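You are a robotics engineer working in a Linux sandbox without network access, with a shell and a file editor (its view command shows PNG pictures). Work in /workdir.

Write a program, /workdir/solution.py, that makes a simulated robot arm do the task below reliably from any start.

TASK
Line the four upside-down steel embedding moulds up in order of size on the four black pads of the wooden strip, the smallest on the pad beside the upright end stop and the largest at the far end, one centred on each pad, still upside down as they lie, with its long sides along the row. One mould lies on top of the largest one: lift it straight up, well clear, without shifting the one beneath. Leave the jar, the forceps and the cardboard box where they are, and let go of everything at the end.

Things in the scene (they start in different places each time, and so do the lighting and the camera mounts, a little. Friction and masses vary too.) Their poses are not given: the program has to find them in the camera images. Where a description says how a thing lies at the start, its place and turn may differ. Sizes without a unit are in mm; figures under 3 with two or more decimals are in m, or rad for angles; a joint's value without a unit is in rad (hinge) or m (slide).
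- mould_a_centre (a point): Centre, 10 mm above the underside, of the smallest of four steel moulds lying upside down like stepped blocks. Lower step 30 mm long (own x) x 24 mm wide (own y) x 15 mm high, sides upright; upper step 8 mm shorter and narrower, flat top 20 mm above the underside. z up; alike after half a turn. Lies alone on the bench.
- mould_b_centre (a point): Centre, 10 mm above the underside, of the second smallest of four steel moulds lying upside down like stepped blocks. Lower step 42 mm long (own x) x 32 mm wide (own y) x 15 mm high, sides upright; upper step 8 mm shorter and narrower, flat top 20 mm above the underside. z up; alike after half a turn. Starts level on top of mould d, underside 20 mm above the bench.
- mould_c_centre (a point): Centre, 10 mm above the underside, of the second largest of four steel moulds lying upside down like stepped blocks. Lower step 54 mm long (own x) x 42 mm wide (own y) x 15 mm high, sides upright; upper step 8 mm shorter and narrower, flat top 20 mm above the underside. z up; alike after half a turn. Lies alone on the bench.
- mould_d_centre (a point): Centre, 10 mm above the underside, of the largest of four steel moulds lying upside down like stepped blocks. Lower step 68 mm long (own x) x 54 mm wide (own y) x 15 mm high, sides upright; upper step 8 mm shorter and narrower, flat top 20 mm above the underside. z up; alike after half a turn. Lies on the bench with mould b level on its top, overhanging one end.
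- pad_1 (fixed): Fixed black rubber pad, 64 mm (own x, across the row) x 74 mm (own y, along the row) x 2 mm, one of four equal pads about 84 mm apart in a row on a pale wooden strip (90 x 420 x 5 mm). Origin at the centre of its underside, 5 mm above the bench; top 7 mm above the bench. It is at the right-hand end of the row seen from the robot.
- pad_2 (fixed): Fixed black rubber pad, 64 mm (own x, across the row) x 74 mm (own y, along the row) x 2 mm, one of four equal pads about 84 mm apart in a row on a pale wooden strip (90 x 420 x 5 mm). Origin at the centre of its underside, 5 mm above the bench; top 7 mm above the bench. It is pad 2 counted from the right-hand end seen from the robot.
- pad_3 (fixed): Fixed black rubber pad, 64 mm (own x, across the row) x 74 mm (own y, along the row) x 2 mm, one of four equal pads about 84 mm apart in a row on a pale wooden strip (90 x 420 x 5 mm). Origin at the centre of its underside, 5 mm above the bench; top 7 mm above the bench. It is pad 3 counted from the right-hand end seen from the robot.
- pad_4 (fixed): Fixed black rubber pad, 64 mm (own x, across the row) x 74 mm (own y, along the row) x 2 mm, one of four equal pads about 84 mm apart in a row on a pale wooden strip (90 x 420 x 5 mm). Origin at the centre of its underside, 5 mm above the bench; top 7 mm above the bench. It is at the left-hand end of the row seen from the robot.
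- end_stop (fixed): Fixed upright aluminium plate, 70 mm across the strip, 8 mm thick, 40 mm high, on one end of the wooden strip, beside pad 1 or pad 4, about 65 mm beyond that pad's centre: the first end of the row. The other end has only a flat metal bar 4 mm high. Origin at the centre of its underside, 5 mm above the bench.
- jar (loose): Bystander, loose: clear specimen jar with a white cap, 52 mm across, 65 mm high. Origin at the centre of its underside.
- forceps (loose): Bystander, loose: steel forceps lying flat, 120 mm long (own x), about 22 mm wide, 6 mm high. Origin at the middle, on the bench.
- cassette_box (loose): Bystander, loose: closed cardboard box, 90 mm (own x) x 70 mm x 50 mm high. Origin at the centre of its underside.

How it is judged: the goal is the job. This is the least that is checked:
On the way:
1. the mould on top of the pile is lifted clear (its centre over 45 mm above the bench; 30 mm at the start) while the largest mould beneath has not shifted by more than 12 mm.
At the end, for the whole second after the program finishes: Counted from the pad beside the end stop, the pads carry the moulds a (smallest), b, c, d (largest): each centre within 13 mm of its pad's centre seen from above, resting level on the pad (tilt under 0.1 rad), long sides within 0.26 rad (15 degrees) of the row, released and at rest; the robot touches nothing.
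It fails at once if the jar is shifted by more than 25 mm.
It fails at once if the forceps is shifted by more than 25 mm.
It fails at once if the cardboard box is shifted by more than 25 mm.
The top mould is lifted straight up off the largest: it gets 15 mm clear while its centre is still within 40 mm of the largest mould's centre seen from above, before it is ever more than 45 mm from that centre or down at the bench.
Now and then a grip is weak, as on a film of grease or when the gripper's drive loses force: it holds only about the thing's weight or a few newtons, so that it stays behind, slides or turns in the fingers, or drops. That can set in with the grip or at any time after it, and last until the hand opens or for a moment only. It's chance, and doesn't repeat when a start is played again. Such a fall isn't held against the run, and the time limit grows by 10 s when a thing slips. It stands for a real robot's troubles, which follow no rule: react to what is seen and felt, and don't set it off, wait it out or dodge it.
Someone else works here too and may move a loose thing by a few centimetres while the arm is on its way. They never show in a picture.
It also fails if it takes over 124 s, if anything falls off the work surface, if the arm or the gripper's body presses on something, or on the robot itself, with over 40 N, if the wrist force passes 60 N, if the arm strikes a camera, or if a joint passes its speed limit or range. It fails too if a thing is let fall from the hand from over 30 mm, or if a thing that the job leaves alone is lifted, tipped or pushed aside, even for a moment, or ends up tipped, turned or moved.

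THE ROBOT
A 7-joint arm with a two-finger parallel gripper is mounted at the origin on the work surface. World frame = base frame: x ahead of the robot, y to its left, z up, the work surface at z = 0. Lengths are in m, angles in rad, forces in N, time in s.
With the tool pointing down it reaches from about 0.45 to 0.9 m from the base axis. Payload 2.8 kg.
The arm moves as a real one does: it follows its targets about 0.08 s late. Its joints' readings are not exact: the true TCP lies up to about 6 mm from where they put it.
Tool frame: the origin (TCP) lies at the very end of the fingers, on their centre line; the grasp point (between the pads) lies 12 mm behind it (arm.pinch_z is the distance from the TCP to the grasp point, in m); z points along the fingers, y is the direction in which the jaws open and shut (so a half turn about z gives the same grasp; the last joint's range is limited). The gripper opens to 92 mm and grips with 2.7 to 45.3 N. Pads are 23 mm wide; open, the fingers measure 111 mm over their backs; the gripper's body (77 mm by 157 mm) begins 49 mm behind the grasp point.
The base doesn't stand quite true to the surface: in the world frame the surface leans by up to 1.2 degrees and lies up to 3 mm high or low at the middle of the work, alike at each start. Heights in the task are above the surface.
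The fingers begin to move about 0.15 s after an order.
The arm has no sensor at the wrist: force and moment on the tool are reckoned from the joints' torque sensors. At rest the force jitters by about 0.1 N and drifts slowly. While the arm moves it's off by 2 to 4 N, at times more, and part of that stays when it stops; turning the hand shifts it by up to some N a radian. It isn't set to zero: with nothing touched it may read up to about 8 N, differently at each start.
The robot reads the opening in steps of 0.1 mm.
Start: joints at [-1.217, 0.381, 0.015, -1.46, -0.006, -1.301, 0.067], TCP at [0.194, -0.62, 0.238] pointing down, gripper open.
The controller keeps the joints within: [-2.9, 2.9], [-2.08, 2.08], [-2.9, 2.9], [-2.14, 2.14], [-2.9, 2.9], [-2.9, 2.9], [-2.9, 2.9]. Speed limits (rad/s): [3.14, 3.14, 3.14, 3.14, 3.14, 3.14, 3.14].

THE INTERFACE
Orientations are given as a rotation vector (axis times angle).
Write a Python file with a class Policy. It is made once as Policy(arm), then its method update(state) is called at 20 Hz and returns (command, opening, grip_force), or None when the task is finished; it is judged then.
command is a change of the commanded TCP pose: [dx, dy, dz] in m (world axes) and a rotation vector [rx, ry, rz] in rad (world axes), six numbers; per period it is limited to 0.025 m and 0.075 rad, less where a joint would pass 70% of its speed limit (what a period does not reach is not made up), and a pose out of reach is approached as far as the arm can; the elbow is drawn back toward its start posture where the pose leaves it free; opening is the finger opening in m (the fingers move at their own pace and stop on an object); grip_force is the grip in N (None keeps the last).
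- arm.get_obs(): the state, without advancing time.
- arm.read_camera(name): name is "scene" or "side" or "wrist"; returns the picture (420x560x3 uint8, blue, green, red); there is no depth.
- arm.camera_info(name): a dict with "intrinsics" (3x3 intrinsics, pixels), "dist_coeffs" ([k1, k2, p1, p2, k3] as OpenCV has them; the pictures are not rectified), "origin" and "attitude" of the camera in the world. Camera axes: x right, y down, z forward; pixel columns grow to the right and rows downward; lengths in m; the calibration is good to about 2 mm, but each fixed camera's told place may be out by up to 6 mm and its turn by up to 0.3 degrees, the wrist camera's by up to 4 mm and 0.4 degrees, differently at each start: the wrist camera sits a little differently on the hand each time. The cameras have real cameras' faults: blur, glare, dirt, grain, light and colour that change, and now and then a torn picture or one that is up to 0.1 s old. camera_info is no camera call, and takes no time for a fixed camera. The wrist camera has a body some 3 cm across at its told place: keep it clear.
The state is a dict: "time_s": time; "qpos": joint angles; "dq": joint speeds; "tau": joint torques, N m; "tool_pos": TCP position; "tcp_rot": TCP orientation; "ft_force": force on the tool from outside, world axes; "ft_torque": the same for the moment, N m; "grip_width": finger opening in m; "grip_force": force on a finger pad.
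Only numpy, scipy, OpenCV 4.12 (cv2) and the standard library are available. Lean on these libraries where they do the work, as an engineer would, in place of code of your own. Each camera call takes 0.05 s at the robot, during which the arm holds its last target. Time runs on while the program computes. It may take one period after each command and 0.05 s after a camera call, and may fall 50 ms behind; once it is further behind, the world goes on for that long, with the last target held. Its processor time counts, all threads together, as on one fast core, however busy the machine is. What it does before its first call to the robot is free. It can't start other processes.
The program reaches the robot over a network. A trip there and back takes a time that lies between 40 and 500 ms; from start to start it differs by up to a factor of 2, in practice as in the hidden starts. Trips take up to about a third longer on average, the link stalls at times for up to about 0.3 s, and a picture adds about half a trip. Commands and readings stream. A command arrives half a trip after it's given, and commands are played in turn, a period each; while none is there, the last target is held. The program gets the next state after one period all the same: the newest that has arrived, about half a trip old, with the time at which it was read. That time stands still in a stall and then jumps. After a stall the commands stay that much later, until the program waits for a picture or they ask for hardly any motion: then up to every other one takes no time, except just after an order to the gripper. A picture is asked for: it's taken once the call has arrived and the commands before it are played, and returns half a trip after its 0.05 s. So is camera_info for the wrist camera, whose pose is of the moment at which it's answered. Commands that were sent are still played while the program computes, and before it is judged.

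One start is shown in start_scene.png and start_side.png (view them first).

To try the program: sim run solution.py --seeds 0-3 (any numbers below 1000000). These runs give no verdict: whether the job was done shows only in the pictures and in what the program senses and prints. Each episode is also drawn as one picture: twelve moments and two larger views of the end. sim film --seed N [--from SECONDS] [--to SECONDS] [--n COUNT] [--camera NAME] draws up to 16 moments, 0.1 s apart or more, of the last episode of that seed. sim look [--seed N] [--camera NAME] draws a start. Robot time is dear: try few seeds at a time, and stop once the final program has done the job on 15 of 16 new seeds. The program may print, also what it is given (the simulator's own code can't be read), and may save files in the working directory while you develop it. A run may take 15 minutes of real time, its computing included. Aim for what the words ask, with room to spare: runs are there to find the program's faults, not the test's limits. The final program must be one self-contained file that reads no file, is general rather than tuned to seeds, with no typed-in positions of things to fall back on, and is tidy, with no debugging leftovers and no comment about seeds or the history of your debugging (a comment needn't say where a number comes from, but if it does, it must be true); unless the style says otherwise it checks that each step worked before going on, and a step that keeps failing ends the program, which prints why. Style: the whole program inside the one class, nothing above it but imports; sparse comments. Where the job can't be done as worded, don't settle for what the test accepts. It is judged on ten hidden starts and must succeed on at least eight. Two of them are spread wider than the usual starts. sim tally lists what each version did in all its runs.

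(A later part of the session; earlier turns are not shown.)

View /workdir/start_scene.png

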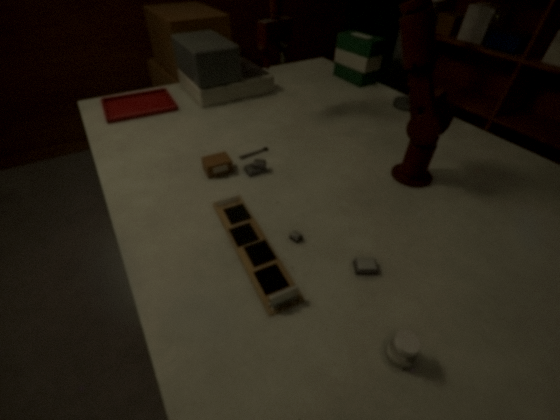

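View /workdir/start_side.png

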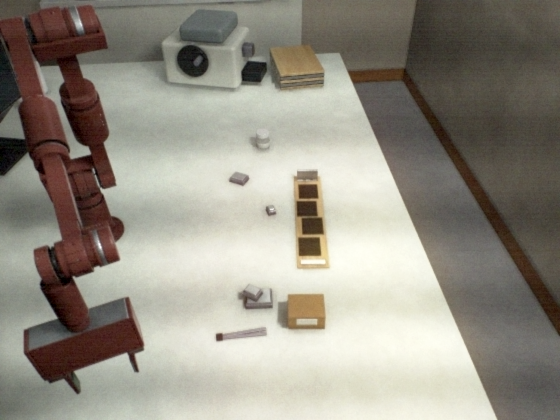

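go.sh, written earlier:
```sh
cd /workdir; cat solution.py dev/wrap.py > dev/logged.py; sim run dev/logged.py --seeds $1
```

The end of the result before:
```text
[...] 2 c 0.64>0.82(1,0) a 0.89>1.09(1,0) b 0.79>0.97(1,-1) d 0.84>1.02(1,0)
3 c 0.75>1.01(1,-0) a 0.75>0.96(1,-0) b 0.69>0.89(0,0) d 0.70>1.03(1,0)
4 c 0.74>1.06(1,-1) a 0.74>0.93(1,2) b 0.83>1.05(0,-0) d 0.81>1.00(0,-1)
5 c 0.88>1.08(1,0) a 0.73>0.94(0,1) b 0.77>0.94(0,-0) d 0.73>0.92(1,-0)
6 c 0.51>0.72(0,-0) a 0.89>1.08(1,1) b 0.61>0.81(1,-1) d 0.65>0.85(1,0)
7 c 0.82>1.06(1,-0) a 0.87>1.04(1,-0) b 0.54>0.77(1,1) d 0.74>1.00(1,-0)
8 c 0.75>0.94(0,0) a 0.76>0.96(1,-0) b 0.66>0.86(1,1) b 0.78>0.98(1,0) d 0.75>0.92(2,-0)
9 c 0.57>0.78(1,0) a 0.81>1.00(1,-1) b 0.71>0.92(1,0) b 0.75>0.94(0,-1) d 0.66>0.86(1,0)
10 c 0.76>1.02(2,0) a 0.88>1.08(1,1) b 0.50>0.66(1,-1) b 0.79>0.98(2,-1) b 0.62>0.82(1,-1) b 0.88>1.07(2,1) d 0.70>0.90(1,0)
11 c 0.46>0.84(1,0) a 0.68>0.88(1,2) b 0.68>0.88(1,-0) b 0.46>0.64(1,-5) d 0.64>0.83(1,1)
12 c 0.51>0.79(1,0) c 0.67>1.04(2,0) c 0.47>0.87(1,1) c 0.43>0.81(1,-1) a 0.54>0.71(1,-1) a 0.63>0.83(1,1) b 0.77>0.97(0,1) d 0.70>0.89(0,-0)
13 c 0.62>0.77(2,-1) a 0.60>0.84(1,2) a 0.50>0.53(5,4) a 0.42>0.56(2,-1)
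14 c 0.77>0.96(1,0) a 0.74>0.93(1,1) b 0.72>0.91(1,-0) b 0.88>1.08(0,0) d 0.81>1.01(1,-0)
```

```bash
cd /workdir; bash dev/go.sh 15-20 | sed 's/array//g'
```

```bash
cd /workdir; sed -n 1,400p solution.py
```

```text
seed 15: ran (72.94 s, 2.94 s of it while the program computed)
  peaks (forces smoothed over 0.04 s; joint_speed as a share of its limit): {'wrist_N': 25.25, 'joint_speed': 0.56}
  printed:
     13.4 stop [0.71, 0.27] found {'a': [434, -63, 0, 4], 'c': [371, -218, 0, 65], 'd': [464, 276, 0, -27], 'b': [479, 263, 20, -36]}  cal [-0.3  4.5  1.2]
     31.4 c  touch[8.2] c:0.80(4) c:0.59(1) touch[0.6] w=41.7 tw=0 lv=5.5 carry=[25. 25. 25.] touch[13.7] c:0.90(3) g 25
     43.4 a  a:0.89(3) a:0.81(0) touch[0.5] w=23.8 tw=0 lv=5.5 carry=[25. 25. 25.] touch[11.8] a:0.87(0) g 25
     56.8 b  d:0.54(1) b:0.65(2) d:0.46(1) b:0.54(2) touch[None] w=31.9 tw=0 lv=6.7 carry=[55. 55. 25.] touch[11.6] b:0.95(2) g 24.9
     67.5 d  d:0.87(2) d:0.75(2) touch[None] w=53.9 tw=0 lv=6.2 carry=[25. 25. 25.] touch[12.8] d:0.92(3) g 25
     71.2 row  a:0.76(1) b:0.89(1) c:0.90(1) d:0.68(2)
    Done: all four moulds are on their pads.
     71.2 errors {'a': ([-1. , -0.6]), 'c': ([-0.6, -1.8]), 'd': ([-1.9, -4.7]), 'b': ([-1.1, -3.4])} [-0.8, 0.5, 0.0, -0.9] plane [ 3.8 -3.2  4.1]
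seed 16: ran (73.54 s, 3.08 s of it while the program computed)
  peaks (forces smoothed over 0.04 s; joint_speed as a share of its limit): {'wrist_N': 19.23, 'joint_speed': 0.47}; upsets: ['mould_a was moved 20 mm at 11.0 s']
  printed:
     13.0 stop [0.64, 0.08] found {'a': [572, -90, 0, 38], 'c': [555, 126, 0, 73], 'd': [515, -254, 0, 29], 'b': [500, -264, 20, -2]}  cal [2.  1.3 0.9]
     29.9 c  touch[9.6] c:0.64(1) c:0.66(3) touch[1.3] w=41.7 tw=0 lv=5.5 carry=[25. 25. 25.] touch[10.4] c:0.91(0) g 25
     42.1 a  a:0.83(21) a:0.85(1) touch[0.0] w=23.8 tw=0 lv=5.5 carry=[25. 25. 25.] touch[11.8] a:0.78(1) g 25
     53.8 b  d:0.60(2) b:0.71(3) d:0.68(1) b:0.51(1) touch[None] w=31.7 tw=0 lv=7.2 carry=[55. 55. 25.] touch[13.1] b:0.89(1) g 25
     68.0 d  d:0.80(1) d:0.78(0) touch[0.1] w=53.7 tw=0 lv=5.5 carry=[25. 25. 25.] touch[12.0] d:0.91(2) g 25
     71.8 row  a:0.82(2) b:0.85(1) c:0.85(2) d:0.57(0)
    Done: all four moulds are on their pads.
     71.8 errors {'a': ([-2.5, -2.2]), 'c': ([-1.6, -0.6]), 'd': ([-1. , -0.7]), 'b': ([-1.2, -1.9])} [-0.3, -0.4, -0.2, -0.2] plane [ 5.  -4.5  7. ]
seed 17: ran (68.51 s, 3.19 s of it while the program computed)
  peaks (forces smoothed over 0.04 s; joint_speed as a share of its limit): {'wrist_N': 23.22, 'joint_speed': 0.38}
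  printed:
     13.0 stop [-0.04, 0.34] found {'a': [574, 140, 0, -85], 'c': [469, -122, 0, -90], 'd': [477, 8, 0, -84], 'b': [485, -7, 20, -96]}  cal [-2.5  1.4  1.5]
     30.0 c  touch[7.7] c:0.90(3) c:0.92(1) touch[1.3] w=41.7 tw=0 lv=5.5 carry=[25. 25. 25.] touch[11.7] c:0.97(1) g 25
     41.1 a  a:0.93(4) a:0.95(1) touch[2.5] w=23.8 tw=0 lv=5.5 carry=[25. 25. 25.] touch[7.1] a:0.92(1) g 24.9
     51.9 b  d:0.82(2) b:0.79(2) d:0.67(1) b:0.87(2) touch[None] w=31.7 tw=0 lv=6.6 carry=[55. 55. 25.] touch[13.8] b:0.95(2) g 25
     63.3 d  d:0.89(2) d:0.81(2) touch[0.0] w=53.9 tw=0 lv=5.5 carry=[25. 25. 25.] touch[11.8] d:0.94(2) g 25
     66.8 row  a:0.87(2) b:0.95(1) c:0.91(1) d:0.72(1)
    Done: all four moulds are on their pads.
     66.8 errors {'a': ([ 0.9, -2.6]), 'c': ([-0.8, -1.6]), 'd': ([-1.7, -2.3]), 'b': ([-0.7, -2.7])} [0.3, -0.6, -0.1, -0.2] plane [ 4.9 -4.4  8.7]
seed 18: ran (73.62 s, 3.78 s of it while the program computed)
  peaks (forces smoothed over 0.04 s; joint_speed as a share of its limit): {'wrist_N': 18.65, 'joint_speed': 0.51}; upsets: ['mould_a was moved 35 mm at 11.5 s']
  printed:
     13.2 stop [0.15, 0.48] found {'a': [530, 46, 0, 72], 'c': [507, 181, 0, -89], 'd': [495, -164, 0, -35], 'b': [507, -173, 20, -21]}  cal [2.2 0.2 1.4]
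     35.2 c  touch[10.0] c:0.81(3) c:0.70(1) touch[1.7] w=41.7 tw=0 lv=5.5 carry=[25. 25. 25.] touch[10.1] c:0.85(1) g 25
     45.2 a  a:0.79(37) a:0.58(1) touch[0.2] w=23.8 tw=0 lv=5.5 carry=[25. 25. 25.] touch[11.8] a:0.87(2) g 24.8
     57.2 b  d:0.59(3) b:0.53(3) d:0.50(1) b:0.79(1) touch[None] w=31.7 tw=0 lv=7.4 carry=[55. 55. 25.] touch[13.6] b:0.88(1) g 25
     68.2 d  d:0.78(0) d:0.81(0) touch[0.0] w=53.9 tw=0 lv=5.5 carry=[25. 25. 25.] touch[11.6] d:0.91(3) g 25
     71.9 row  a:0.72(2) b:0.75(2) c:0.80(2) d:0.61(2)
    Done: all four moulds are on their pads.
     71.9 errors {'a': ([-0.8, -2.9]), 'c': ([-1.1,  0.2]), 'd': ([-2.5, -4.2]), 'b': ([ 0.1, -2.3])} [0.4, -0.8, -0.4, -0.5] plane [ 5.6 -5.7  9.3]
seed 19: ran (68.52 s, 2.67 s of it while the program computed)
  peaks (forces smoothed over 0.04 s; joint_speed as a share of its limit): {'wrist_N': 21.83, 'joint_speed': 0.43}
  printed:
     13.1 stop [0.8, 0.17] found {'a': [427, -158, 0, -26], 'c': [559, 248, 0, 31], 'd': [556, -75, 0, -83], 'b': [559, -92, 20, 66]}  cal [ 0.9  2.7 -1.4]
     29.0 c  touch[9.9] c:0.90(3) c:0.84(1) touch[None] w=41.7 tw=0 lv=6.5 carry=[25. 25. 25.] touch[14.0] c:0.91(1) g 25
     41.3 a  a:0.89(1) a:0.79(0) touch[-1.1] w=23.8 tw=0 lv=5.5 carry=[25. 25. 25.] touch[10.6] a:0.94(3) g 25
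     51.0 b  d:0.76(3) b:0.74(3) d:0.66(0) b:0.87(0) touch[None] w=31.7 tw=0 lv=6.7 carry=[55. 55. 38.] touch[13.3] b:0.96(1) g 25
     63.0 d  d:0.93(1) d:0.91(1) touch[0.2] w=53.7 tw=0 lv=5.5 carry=[25. 25. 25.] touch[12.2] d:0.92(2) g 25
     66.8 row  a:0.80(1) b:0.85(1) c:0.86(2) d:0.76(1)
    Done: all four moulds are on their pads.
     66.8 errors {'a': ([-1.4, -3.4]), 'c': ([-0.6, -1.1]), 'd': ([-0.7, -3. ]), 'b': ([-0.2, -1. ])} [-0.4, 0.2, -0.5, -0.5] plane [ 3.2 -1.8  5.6]
seed 20: ran (73.74 s, 3.03 s of it while the program computed)
  peaks (forces smoothed over 0.04 s; joint_speed as a share of its limit): {'wrist_N': 20.75, 'joint_speed': 0.48}; upsets: ['mould_a was moved 26 mm at 11.0 s']
  printed:
     12.9 stop [0.69, 0.19] found {'a': [528, -25, 0, 66], 'c': [437, -189, 0, -53], 'd': [446, 44, 0, -4], 'b': [427, 50, 20, 5]}  cal [-0.2  0.5  0.8]
     30.8 c  touch[8.1] c:0.85(2) c:0.78(0) touch[0.4] w=41.7 tw=0 lv=5.5 carry=[25. 25. 25.] touch[13.2] c:0.97(1) g 25
     44.8 a  a:0.79(26) a:0.82(1) touch[1.1] w=23.8 tw=0 lv=5.5 carry=[25. 25. 25.] touch[11.5] a:0.94(2) g 25
     55.9 b  d:0.58(1) b:0.78(1) d:0.58(1) b:0.86(1) touch[None] w=31.7 tw=0 lv=6.5 carry=[55. 55. 25.] touch[13.6] b:0.95(1) g 25
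     68.4 d  d:0.74(1) d:0.80(1) touch[0.7] w=53.7 tw=0 lv=5.5 carry=[25. 25. 25.] touch[13.1] d:0.94(2) g 25
     72.0 row  a:0.88(1) b:0.89(1) c:0.94(2) d:0.84(3)
    Done: all four moulds are on their pads.
     72.0 errors {'a': ([-2.5, -0.3]), 'c': ([-1., -2.]), 'd': ([-1. , -4.4]), 'b': ([-1.5, -1.2])} [-0.5, -0.2, -0.0, -0.3] plane [ 5.  -4.8  7.2]
seed 15 drawn, picture: /workdir/pics/film_31_15.png
seed 16 drawn, picture: /workdir/pics/film_31_16.png
seed 17 drawn, picture: /workdir/pics/film_31_17.png
seed 18 drawn, picture: /workdir/pics/film_31_18.png
seed 19 drawn, picture: /workdir/pics/film_31_19.png
seed 20 drawn, picture: /workdir/pics/film_31_20.png
6 run
```

```text
import itertools

import cv2
import numpy as np
from scipy.spatial.transform import Rotation


class Policy:
    """Finds the moulds and pads with the wrist camera and lines the moulds up by size.

    A pose is (x, y, level, yaw); a level is a height above the bench.
    """

    SIZES = {"a": (0.030, 0.024), "b": (0.042, 0.032), "c": (0.054, 0.042), "d": (0.068, 0.054)}
    # The lone moulds go first: touching down beside them gives the bench height for the pile.
    ORDER = "cabd"
    MOULD_HEIGHT = 0.020
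    PAD_SIZE, PAD_PITCH, PAD_LEVEL = (0.074, 0.064), 0.084, 0.007
    STRIP_SIZE = (0.420, 0.090)
    STOP_OFFSET, STOP_LEVEL = 0.191, 0.045
    FORCEPS_LEVEL, BYSTANDER_LEVEL = 0.008, 0.070
    SIDES = np.array([[(1, -1), (1, 1)], [(1, 1), (-1, 1)], [(-1, 1), (-1, -1)], [(-1, -1), (1, -1)]])

    # Viewpoints (radius, bearing) that cover the reachable bench in front of the robot.
    SURVEY = ((0.61, -0.55), (0.46, -0.45), (0.46, 0.02), (0.46, 0.52), (0.61, 0.38), (0.61, -0.08))
    MAP_ORIGIN, MAP_CELL, MAP_SHAPE = np.array([0.2, -0.65]), 0.002, (650, 360)

    PERIOD, TIME_LIMIT, SLIP_ALLOWANCE = 0.05, 124.0, 10.0
    OPEN, FINGER_GAP, GRIP_FORCE = 0.092, 0.009, 25.0
    TRAVEL_LEVEL, GRIP_LEVEL, CARRY_MARGIN, MIN_RADIUS = 0.10, 0.0055, 0.018, 0.45
    MAX_TRIES = 5

    def __init__(self, arm):
        self.arm = arm
        self.rng = np.random.default_rng(0)
        self.state = arm.get_obs()
        camera = arm.camera_info("wrist")
        self.trip = arm.get_obs()["time_s"] - self.state["time_s"]
        to_tool = Rotation.from_rotvec(self.state["tcp_rot"]).inv()
        self.K, self.distortion = np.array(camera["intrinsics"]), np.array(camera["dist_coeffs"])
        self.mount_pos = to_tool.apply(np.array(camera["origin"]) - self.state["tool_pos"])
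        self.mount_rot = to_tool * Rotation.from_rotvec(camera["attitude"])
        self.fresh = True
        self.sync()
        self.opening = self.OPEN
        self.plane, self.bench_samples = np.zeros(3), []
        self.moulds, self.pads, self.placed = {}, {}, set()
        self.misses = dict.fromkeys(self.SIZES, 0)
        self.stacked, self.slipped = True, False
        self.steps = self.run()

    def update(self, state):
        self.fresh = state["time_s"] > self.state["time_s"]
        self.state = state
        return next(self.steps, None)

    # ---- The job

    def run(self):
        try:
            yield from self.survey()
            tries = dict.fromkeys(self.SIZES, 0)
            while len(self.placed) < len(self.SIZES):
                name = next(n for n in self.ORDER if n not in self.placed)
                tries[name] += 1
                if tries[name] > self.MAX_TRIES:
                    raise RuntimeError(f"mould {name} is not on its pad after {self.MAX_TRIES} tries")
                yield from self.transfer(name)
                if len(self.placed) == len(self.SIZES) and self.time_left() > 6:
                    yield from self.check_row()
            print("Done: all four moulds are on their pads.")
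        except RuntimeError as error:
            print(f"Stopped: {error}.")
            yield from self.rise()

    def time_left(self):
        return self.TIME_LIMIT + self.SLIP_ALLOWANCE * self.slipped - self.state["time_s"]

    def need_time(self, seconds, name):
        if self.time_left() < seconds:
            raise RuntimeError(f"no time is left for mould {name}")

    def survey(self):
        shots = yield from self.sweep(0.28)
        self.calibrate_mount(shots)
        views = [self.make_view(*shot) for shot in shots]
        self.strip = self.find_strip(views)
        close = yield from self.view_strip()
        self.find_pads(views, close)
        self.bystanders = self.find_bystanders(self.find_moulds(views, "acd"))
        first = self.moulds[self.ORDER[0]]
        yield from self.feel_pad(min(self.pads.values(), key=lambda pad: np.linalg.norm(pad[:2] - first[:2])))

    def feel_pad(self, pad):
        """Touches an empty pad with the fingertips to learn how high the bench lies."""
        self.opening = 0.03
        yield from self.glide(pad, self.yaw, self.TRAVEL_LEVEL - 0.02, 0.3)
        yield from self.glide(pad, self.yaw, 0.032, 0.2)
        top = self.bench(pad) + self.PAD_LEVEL
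        touch = yield from self.lower(pad, top + 0.011, top - 0.014)
        if touch is None:
            raise RuntimeError("the pad was not felt where it was seen")
        self.add_bench_sample(pad, touch - self.PAD_LEVEL, 0.001)

    def sweep(self, level):
        shots = []
        for radius, bearing in self.SURVEY:
            yield from self.travel(radius * self.heading(bearing), 0.7 * bearing, level)
            shots.append(self.shoot())
        return shots

    def view_strip(self):
        along = self.heading(self.strip[3])
        spots = [self.reachable(self.strip[:2] + s * 0.07 * along - 0.03 * self.heading(self.bearing(self.strip)))
                 for s in (-1, 1)]
        views = []
        for spot in sorted(spots, key=lambda p: np.linalg.norm(p - self.pos[:2])):
            yield from self.travel(spot, self.hand_yaw(self.strip[3] + np.pi / 2, spot), 0.13)
            views.append(self.look())
        return views

    def transfer(self, name):
        self.need_time(3, name)
        yield from self.locate(name)
        if self.on_pad(name) and (yield from self.check_placed(name)):
            return
        self.need_time(9, name)
        grip = yield from self.pick(name)
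        if grip is not None and (yield from self.carry(name, grip)):
            yield from self.set_down(name, grip, self.pads[name])
            yield from self.check_placed(name)

    def check_placed(self, name):
        yield from self.travel(self.pads[name], self.yaw, self.TRAVEL_LEVEL)
        if self.refit(name, [self.look()], 0.03, 0.65) and self.on_pad(name):
            self.placed.add(name)
        else:
            print(f"Mould {name} was not seen to lie flat and true on its pad.")
        return name in self.placed

    def check_row(self):
        views = yield from self.view_strip()
        for name in self.SIZES:
            if not (self.refit(name, self.sightings(views, self.pads[name]), 0.03, 0.5, 0.1) and self.on_pad(name, 0.009)):
                print(f"Mould {name} no longer seems to lie true on its pad.")
                self.placed.discard(name)

    def on_pad(self, name, tolerance=0.007):
        error = self.moulds[name] - self.pads[name]
        return np.linalg.norm(error[:2]) < tolerance and abs(self.half_turn(error[3])) < 0.15

    def locate(self, name):
        """Looks for a mould from above, more widely the more often it has been missed."""
        pose = self.moulds[name]
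        self.opening = self.OPEN
        if self.misses[name] == 0:
            yaw = self.hand_yaw(pose[3] + self.plan_grip(name)["twist"], pose)
            yield from self.travel(self.reachable(pose[:2] - 0.015 * self.heading(yaw)), yaw, self.TRAVEL_LEVEL)
            if self.refit(name, [self.look()], 0.05, 0.55, 0.1):
                return
        print(f"Searching for mould {name}.")
        stages = ((0.11, 0.07, 0.5), (0.20, 0.15, 0.45))
        for level, reach, least in stages[max(self.misses[name] - 1, 0):]:
            self.need_time(6, name)
            views, yaw = [], self.bearing(pose)
            for side in (-1, 1):
                spot = pose[:2] - 0.03 * self.heading(yaw) + side * 0.04 * self.heading(yaw + np.pi / 2)
                yield from self.travel(self.reachable(spot), yaw, level)
                views.append(self.look())
            if self.refit(name, views, reach, least):
                return
        self.need_time(20, name)
        shots = yield from self.sweep(0.22)
        wanted = "d" if self.stacked and name == "b" else name
        self.find_moulds([self.make_view(*shot) for shot in shots], wanted)

    def pick(self, name):
        """Grips a mould and lifts it straight up. Returns the grip, or None if it has to be tried again."""
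        self.misses[name] += 1
        grip = yield from self.line_up(name)
        if grip is None:
            return None
        pose = self.moulds[name]
        underside = self.bench(pose) + pose[2]
        yield from self.glide(pose, self.hand_yaw(pose[3] + grip["twist"], pose), pose[2] + 0.025, 0.08)
        touch = yield from self.lower(pose, underside + 0.008, underside + (-0.008 if grip["feel"] else 0.0065))
        if touch is not None and touch > underside + 0.011:
            print(f"The fingers met something above mould {name}.")
            return None
        grip["gauged"] = touch is not None and grip["bare"]
        if grip["gauged"]:
            self.add_bench_sample(pose, touch, 0.001)
            underside = touch
        height = self.state["tool_pos"][2]
        if touch is not None:
            height = np.clip(underside + 0.007, touch + 0.002, touch + self.GRIP_LEVEL)
            yield from self.glide_to_height(height, 0.04)
        grip["level"] = height - underside

        yield from self.fingers(0.0)
        width = self.state["grip_width"]
        if name == "a" and abs(width - grip["length"]) < abs(width - grip["width"]):
            grip["width"], grip["length"] = grip["length"], grip["width"]
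            grip["twist"] += np.pi / 2
        if abs(width - grip["width"]) > 0.004:
            print(f"The fingers closed to {width * 1000:.0f} mm, which does not fit mould {name}.")
            yield from self.fingers(grip["opening"])
            return None
        grip["width"], self.misses[name] = width, 0
        self.stacked = self.stacked and name != "b"

        grip["route"] = self.plan_route(name, grip)
        yield from self.glide(self.pos, self.yaw, grip["route"][0][2] + grip["level"], 0.10)
        yield from self.settle()
        if self.state["grip_width"] < width - 0.003:
            print(f"Mould {name} slipped as it was lifted.")
            self.slipped = True
            if self.holding(grip):
                yield from self.set_down(name, grip, pose)
            return None
        return grip

    def line_up(self, name):
        """Brings the fingertips to just above a mould, until a last look agrees with where they are."""
        for _ in range(3):
            pose, grip = self.moulds[name], self.plan_grip(name)
            self.opening = grip["opening"]
            yaw = self.hand_yaw(pose[3] + grip["twist"], pose)
            yield from self.rise()
            if np.linalg.norm(pose[:2] - self.pos[:2]) > 0.02 or abs(yaw - self.yaw) > 0.2:
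                yield from self.glide(pose, yaw, self.TRAVEL_LEVEL, 0.3)
            yield from self.glide(pose, yaw, pose[2] + max(0.033, grip["blocked"] + 0.01), 0.2)
            yield from self.settle()
            if not self.refit(name, [self.look()], 0.04, 0.48, 0.2):
                break
            change = self.moulds[name] - pose
            if np.linalg.norm(change[:2]) < 0.007 and abs(self.half_turn(change[3])) < 0.2:
                return grip
        print(f"Mould {name} was not seen between the fingers.")
        return None

    def carry(self, name, grip):
        for pose in grip["route"][1:]:
            for command in self.glide(pose, pose[3], pose[2] + grip["level"], 0.22):
                if not self.holding(grip):
                    break
                yield command
        if self.holding(grip):
            yield from self.settle()
        if self.holding(grip):
            return True
        print(f"Mould {name} was dropped.")
        self.slipped = True
        self.moulds[name] = np.r_[self.state["tool_pos"][:2], 0, self.yaw - grip["twist"]]
        self.moulds[name][2] = self.lookup(self.relief(name, supports=True), self.moulds[name])
        return False

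    def holding(self, grip):
        return self.state["grip_width"] > grip["width"] - 0.012

    def set_down(self, name, grip, pose):
        sagged = self.state["grip_width"] < grip["width"] - 0.003
        firm = grip["gauged"] and not sagged and self.state["grip_force"] > 0.8 * self.GRIP_FORCE
        rest = self.bench(pose) + pose[2] + grip["level"]
        touch = yield from self.lower(pose, rest + (0.018 if sagged else 0.006), rest - 0.007)
        if touch is not None and firm and abs(touch - rest) < 0.003:
            self.add_bench_sample(pose, touch - grip["level"] - pose[2], 0.0015)
        if touch is not None:
            yield from self.glide_to_height(touch, 0.04)
        yield from self.fingers(grip["opening"])
        self.moulds[name] = pose.copy()

    # ---- Planning

    def relief(self, without, supports=False):
        """Map of how high things stand: all obstacles with a margin, or only what a mould can rest on."""
        levels = np.zeros(self.MAP_SHAPE, np.float32)
        things = [(self.strip, self.STRIP_SIZE, self.PAD_LEVEL)]
        things += [(pose, self.SIZES[n], pose[2] + self.MOULD_HEIGHT) for n, pose in self.moulds.items() if n != without]
        if not supports:
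            things.append((self.stop, (0.014, 0.074), self.STOP_LEVEL))
        for pose, size, level in sorted(things, key=lambda thing: thing[2]):
            self.paint(levels, pose, size, level)
        if supports:
            return levels
        return cv2.dilate(np.maximum(levels, self.bystanders), np.ones((3, 3)))

    def plan_grip(self, name):
        """Across the width, unless the fingers or the hand have more room along the length."""
        pose, relief, options = self.moulds[name], self.relief(name), []
        for twist, (length, width) in ((0, self.SIZES[name]), (np.pi / 2, self.SIZES[name][::-1])):
            finger = self.grid((0, width / 2 + 0.01), (0.012, 0.008), (0.004, 0.004))
            fingers, body = np.r_[finger, -finger], self.grid((0, 0), (0.04, 0.08), (0.01, 0.01))
            here, there, hand = (self.lookup(relief, self.spread(p + (0, 0, 0, twist), points)) - p[2]
                                 for p, points in ((pose, fingers), (self.pads[name], fingers), (pose, body)))
            crowded = hand > 0.055
            cost = sum(np.maximum(h - 0.004, 0).mean() for h in (here, there)) + 0.004 * crowded.mean() + 0.0004 * twist
            options.append({"cost": cost, "twist": twist, "width": width, "length": length, "blocked": here.max(),
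                            "opening": width + 2 * self.FINGER_GAP, "bare": pose[2] == 0 and here.max() == 0,
                            "feel": pose[2] < 0.015 and not crowded.any()})
        return min(options, key=lambda option: option["cost"])

    def plan_route(self, name, grip):
        """Start, turning point and end of a low route that keeps off other things, so that a drop does little harm."""
        start, pad = self.pos[:2], self.pads[name]
        end_yaw = min(pad[3] + grip["twist"] + np.pi * np.arange(-3, 4),
                      key=lambda yaw: abs(yaw - self.yaw) + 10 * (abs(yaw - self.bearing(pad)) > 2.1))
        vias = self.grid((start + pad[:2]) / 2, (0.2, 0.2), (0.02, 0.02))
        radii = np.linalg.norm(vias, axis=1)
        vias = vias[(radii > self.MIN_RADIUS) & (radii < 0.85)]
        legs = np.linalg.norm([vias - start, vias - pad[:2]], axis=2)
        via_yaws = self.yaw + (end_yaw - self.yaw) * legs[0] / np.maximum(legs.sum(0), 1e-6)
        middles = np.c_[vias, np.zeros(len(vias)), via_yaws]
        ends = np.array([np.r_[start, 0, self.yaw], np.r_[pad[:2], 0, end_yaw]])
        t = np.linspace(0, 1, 25)[:, None]
        paths = ends[:, None, None] * (1 - t) + middles[:, None] * t
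        half = np.array([grip["length"] / 2 + 0.003, grip["width"] / 2 + 0.011])
        swept, relief = self.spread(paths, self.grid((0, 0), half, half / 3)), self.relief(name)
        peaks = np.maximum(self.lookup(relief, swept).max((2, 3)), self.PAD_LEVEL)
        nearness = cv2.blur(cv2.dilate(relief, np.ones((15, 15))), (15, 15))
        exposure = (self.lookup(nearness, swept).max(3).mean(2) * legs).sum(0)
        k = np.argmin(legs.sum(0) + 0.3 * abs(legs[0] - legs[1]) + 6 * peaks.max(0) + 100 * exposure)
        route = np.array([ends[0], middles[k], ends[1]])
        route[:, 2] = np.array([peaks[:, k].max(), peaks[:, k].max(), peaks[1, k]]) + self.CARRY_MARGIN
        if self.moulds[name][2] > 0.015:
            route[0, 2] = max(route[0, 2], self.moulds[name][2] + 0.035)
            route[1, 2] = route[0, 2]
        return route

    def bench(self, points):
        points = np.asarray(points)
        return self.plane[0] + self.plane[1] * points[..., 0] + self.plane[2] * points[..., 1]

    def add_bench_sample(self, point, height, sigma):
        """Refits the bench plane to the heights felt so far, leaning towards a level bench."""
        self.bench_samples.append(np.array([1, point[0], point[1], height]) / sigma)
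        rows = np.vstack([np.eye(3, 4) / np.array([[0.02], [0.01], [0.01]]), self.bench_samples])
        self.plane = np.linalg.lstsq(rows[:, :3], rows[:, 3], rcond=None)[0]

    # ---- Motion

    def command(self, shift=(0.0, 0.0, 0.0), turn=0.0):
        self.pos, self.yaw = self.pos + shift, self.yaw + turn
        return np.r_[shift, 0, 0, turn], self.opening, self.GRIP_FORCE

    def sync(self):
        axis = Rotation.from_rotvec(self.state["tcp_rot"]).apply([1, 0, 0])
        self.pos = np.array(self.state["tool_pos"])
        self.yaw = self.bearing(self.pos) + (self.bearing(axis) - self.bearing(self.pos) + np.pi) % (2 * np.pi) - np.pi

    def glide(self, point, yaw, level, speed):
        shift, turn = np.r_[point[:2], self.bench(point) + level] - self.pos, yaw - self.yaw
        distance = np.linalg.norm(shift)
        duration = max(1.5 * distance / speed, np.sqrt(4 * distance), 1.2 * abs(turn), 0.6 * np.sqrt(abs(turn)))
        t = np.linspace(0, 1, int(duration / self.PERIOD) + 2)
        for share in np.diff(t * t * (3 - 2 * t)):
            yield self.command(shift * share, turn * share)

    def glide_to_height(self, height, speed):
        yield from self.glide(self.pos, self.yaw, height - self.bench(self.pos), speed)

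    def rise(self):
        if self.pos[2] < self.bench(self.pos) + self.TRAVEL_LEVEL - 0.01:
            yield from self.glide(self.pos, self.yaw, self.TRAVEL_LEVEL, 0.25)

    def travel(self, point, yaw, level):
        yield from self.rise()
        yield from self.glide(point, yaw, level, 0.42)
        yield from self.settle()

    def wait(self, key, tolerance, arrived=lambda: True):
        """Holds the pose until a reading has arrived and stopped changing, or is plainly not going to arrive."""
        start, steady, waited = self.state["time_s"], 0, 0.0
        while waited < 3 and not (steady >= 2 and waited > self.trip + 0.08 and (arrived() or waited > self.trip + 1)):
            before = self.state[key]
            yield self.command()
            if self.fresh:
                steady = steady + 1 if np.linalg.norm(self.state[key] - before) < tolerance else 0
            waited = self.state["time_s"] - start

    def settle(self):
        yield from self.wait("tool_pos", 0.0005, lambda: np.linalg.norm(self.state["tool_pos"] - self.pos) < 0.005)
        self.sync()

    def fingers(self, opening):
        self.opening, before = opening, self.state["grip_width"]
        yield from self.wait("grip_width", 0.0004, lambda: abs(self.state["grip_width"] - before) > 0.003)

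    def lower(self, point, slow_from, floor):
        """Moves down over a point until something pushes back. Returns the height of that touch, or None at the floor."""
        free = self.state["ft_force"][2]
        for command in self.glide(point, self.yaw, min(slow_from, self.pos[2]) - self.bench(point), 0.05):
            yield command
            if self.state["ft_force"][2] > free + 10:
                break
        yield from self.wait("tool_pos", 0.0006, lambda: self.state["tool_pos"][2] < self.pos[2] + 0.003)
        if self.state["ft_force"][2] > free + 10:
            return self.state["tool_pos"][2]
        self.sync()
        forces = [self.state["ft_force"][2]] * 5
```

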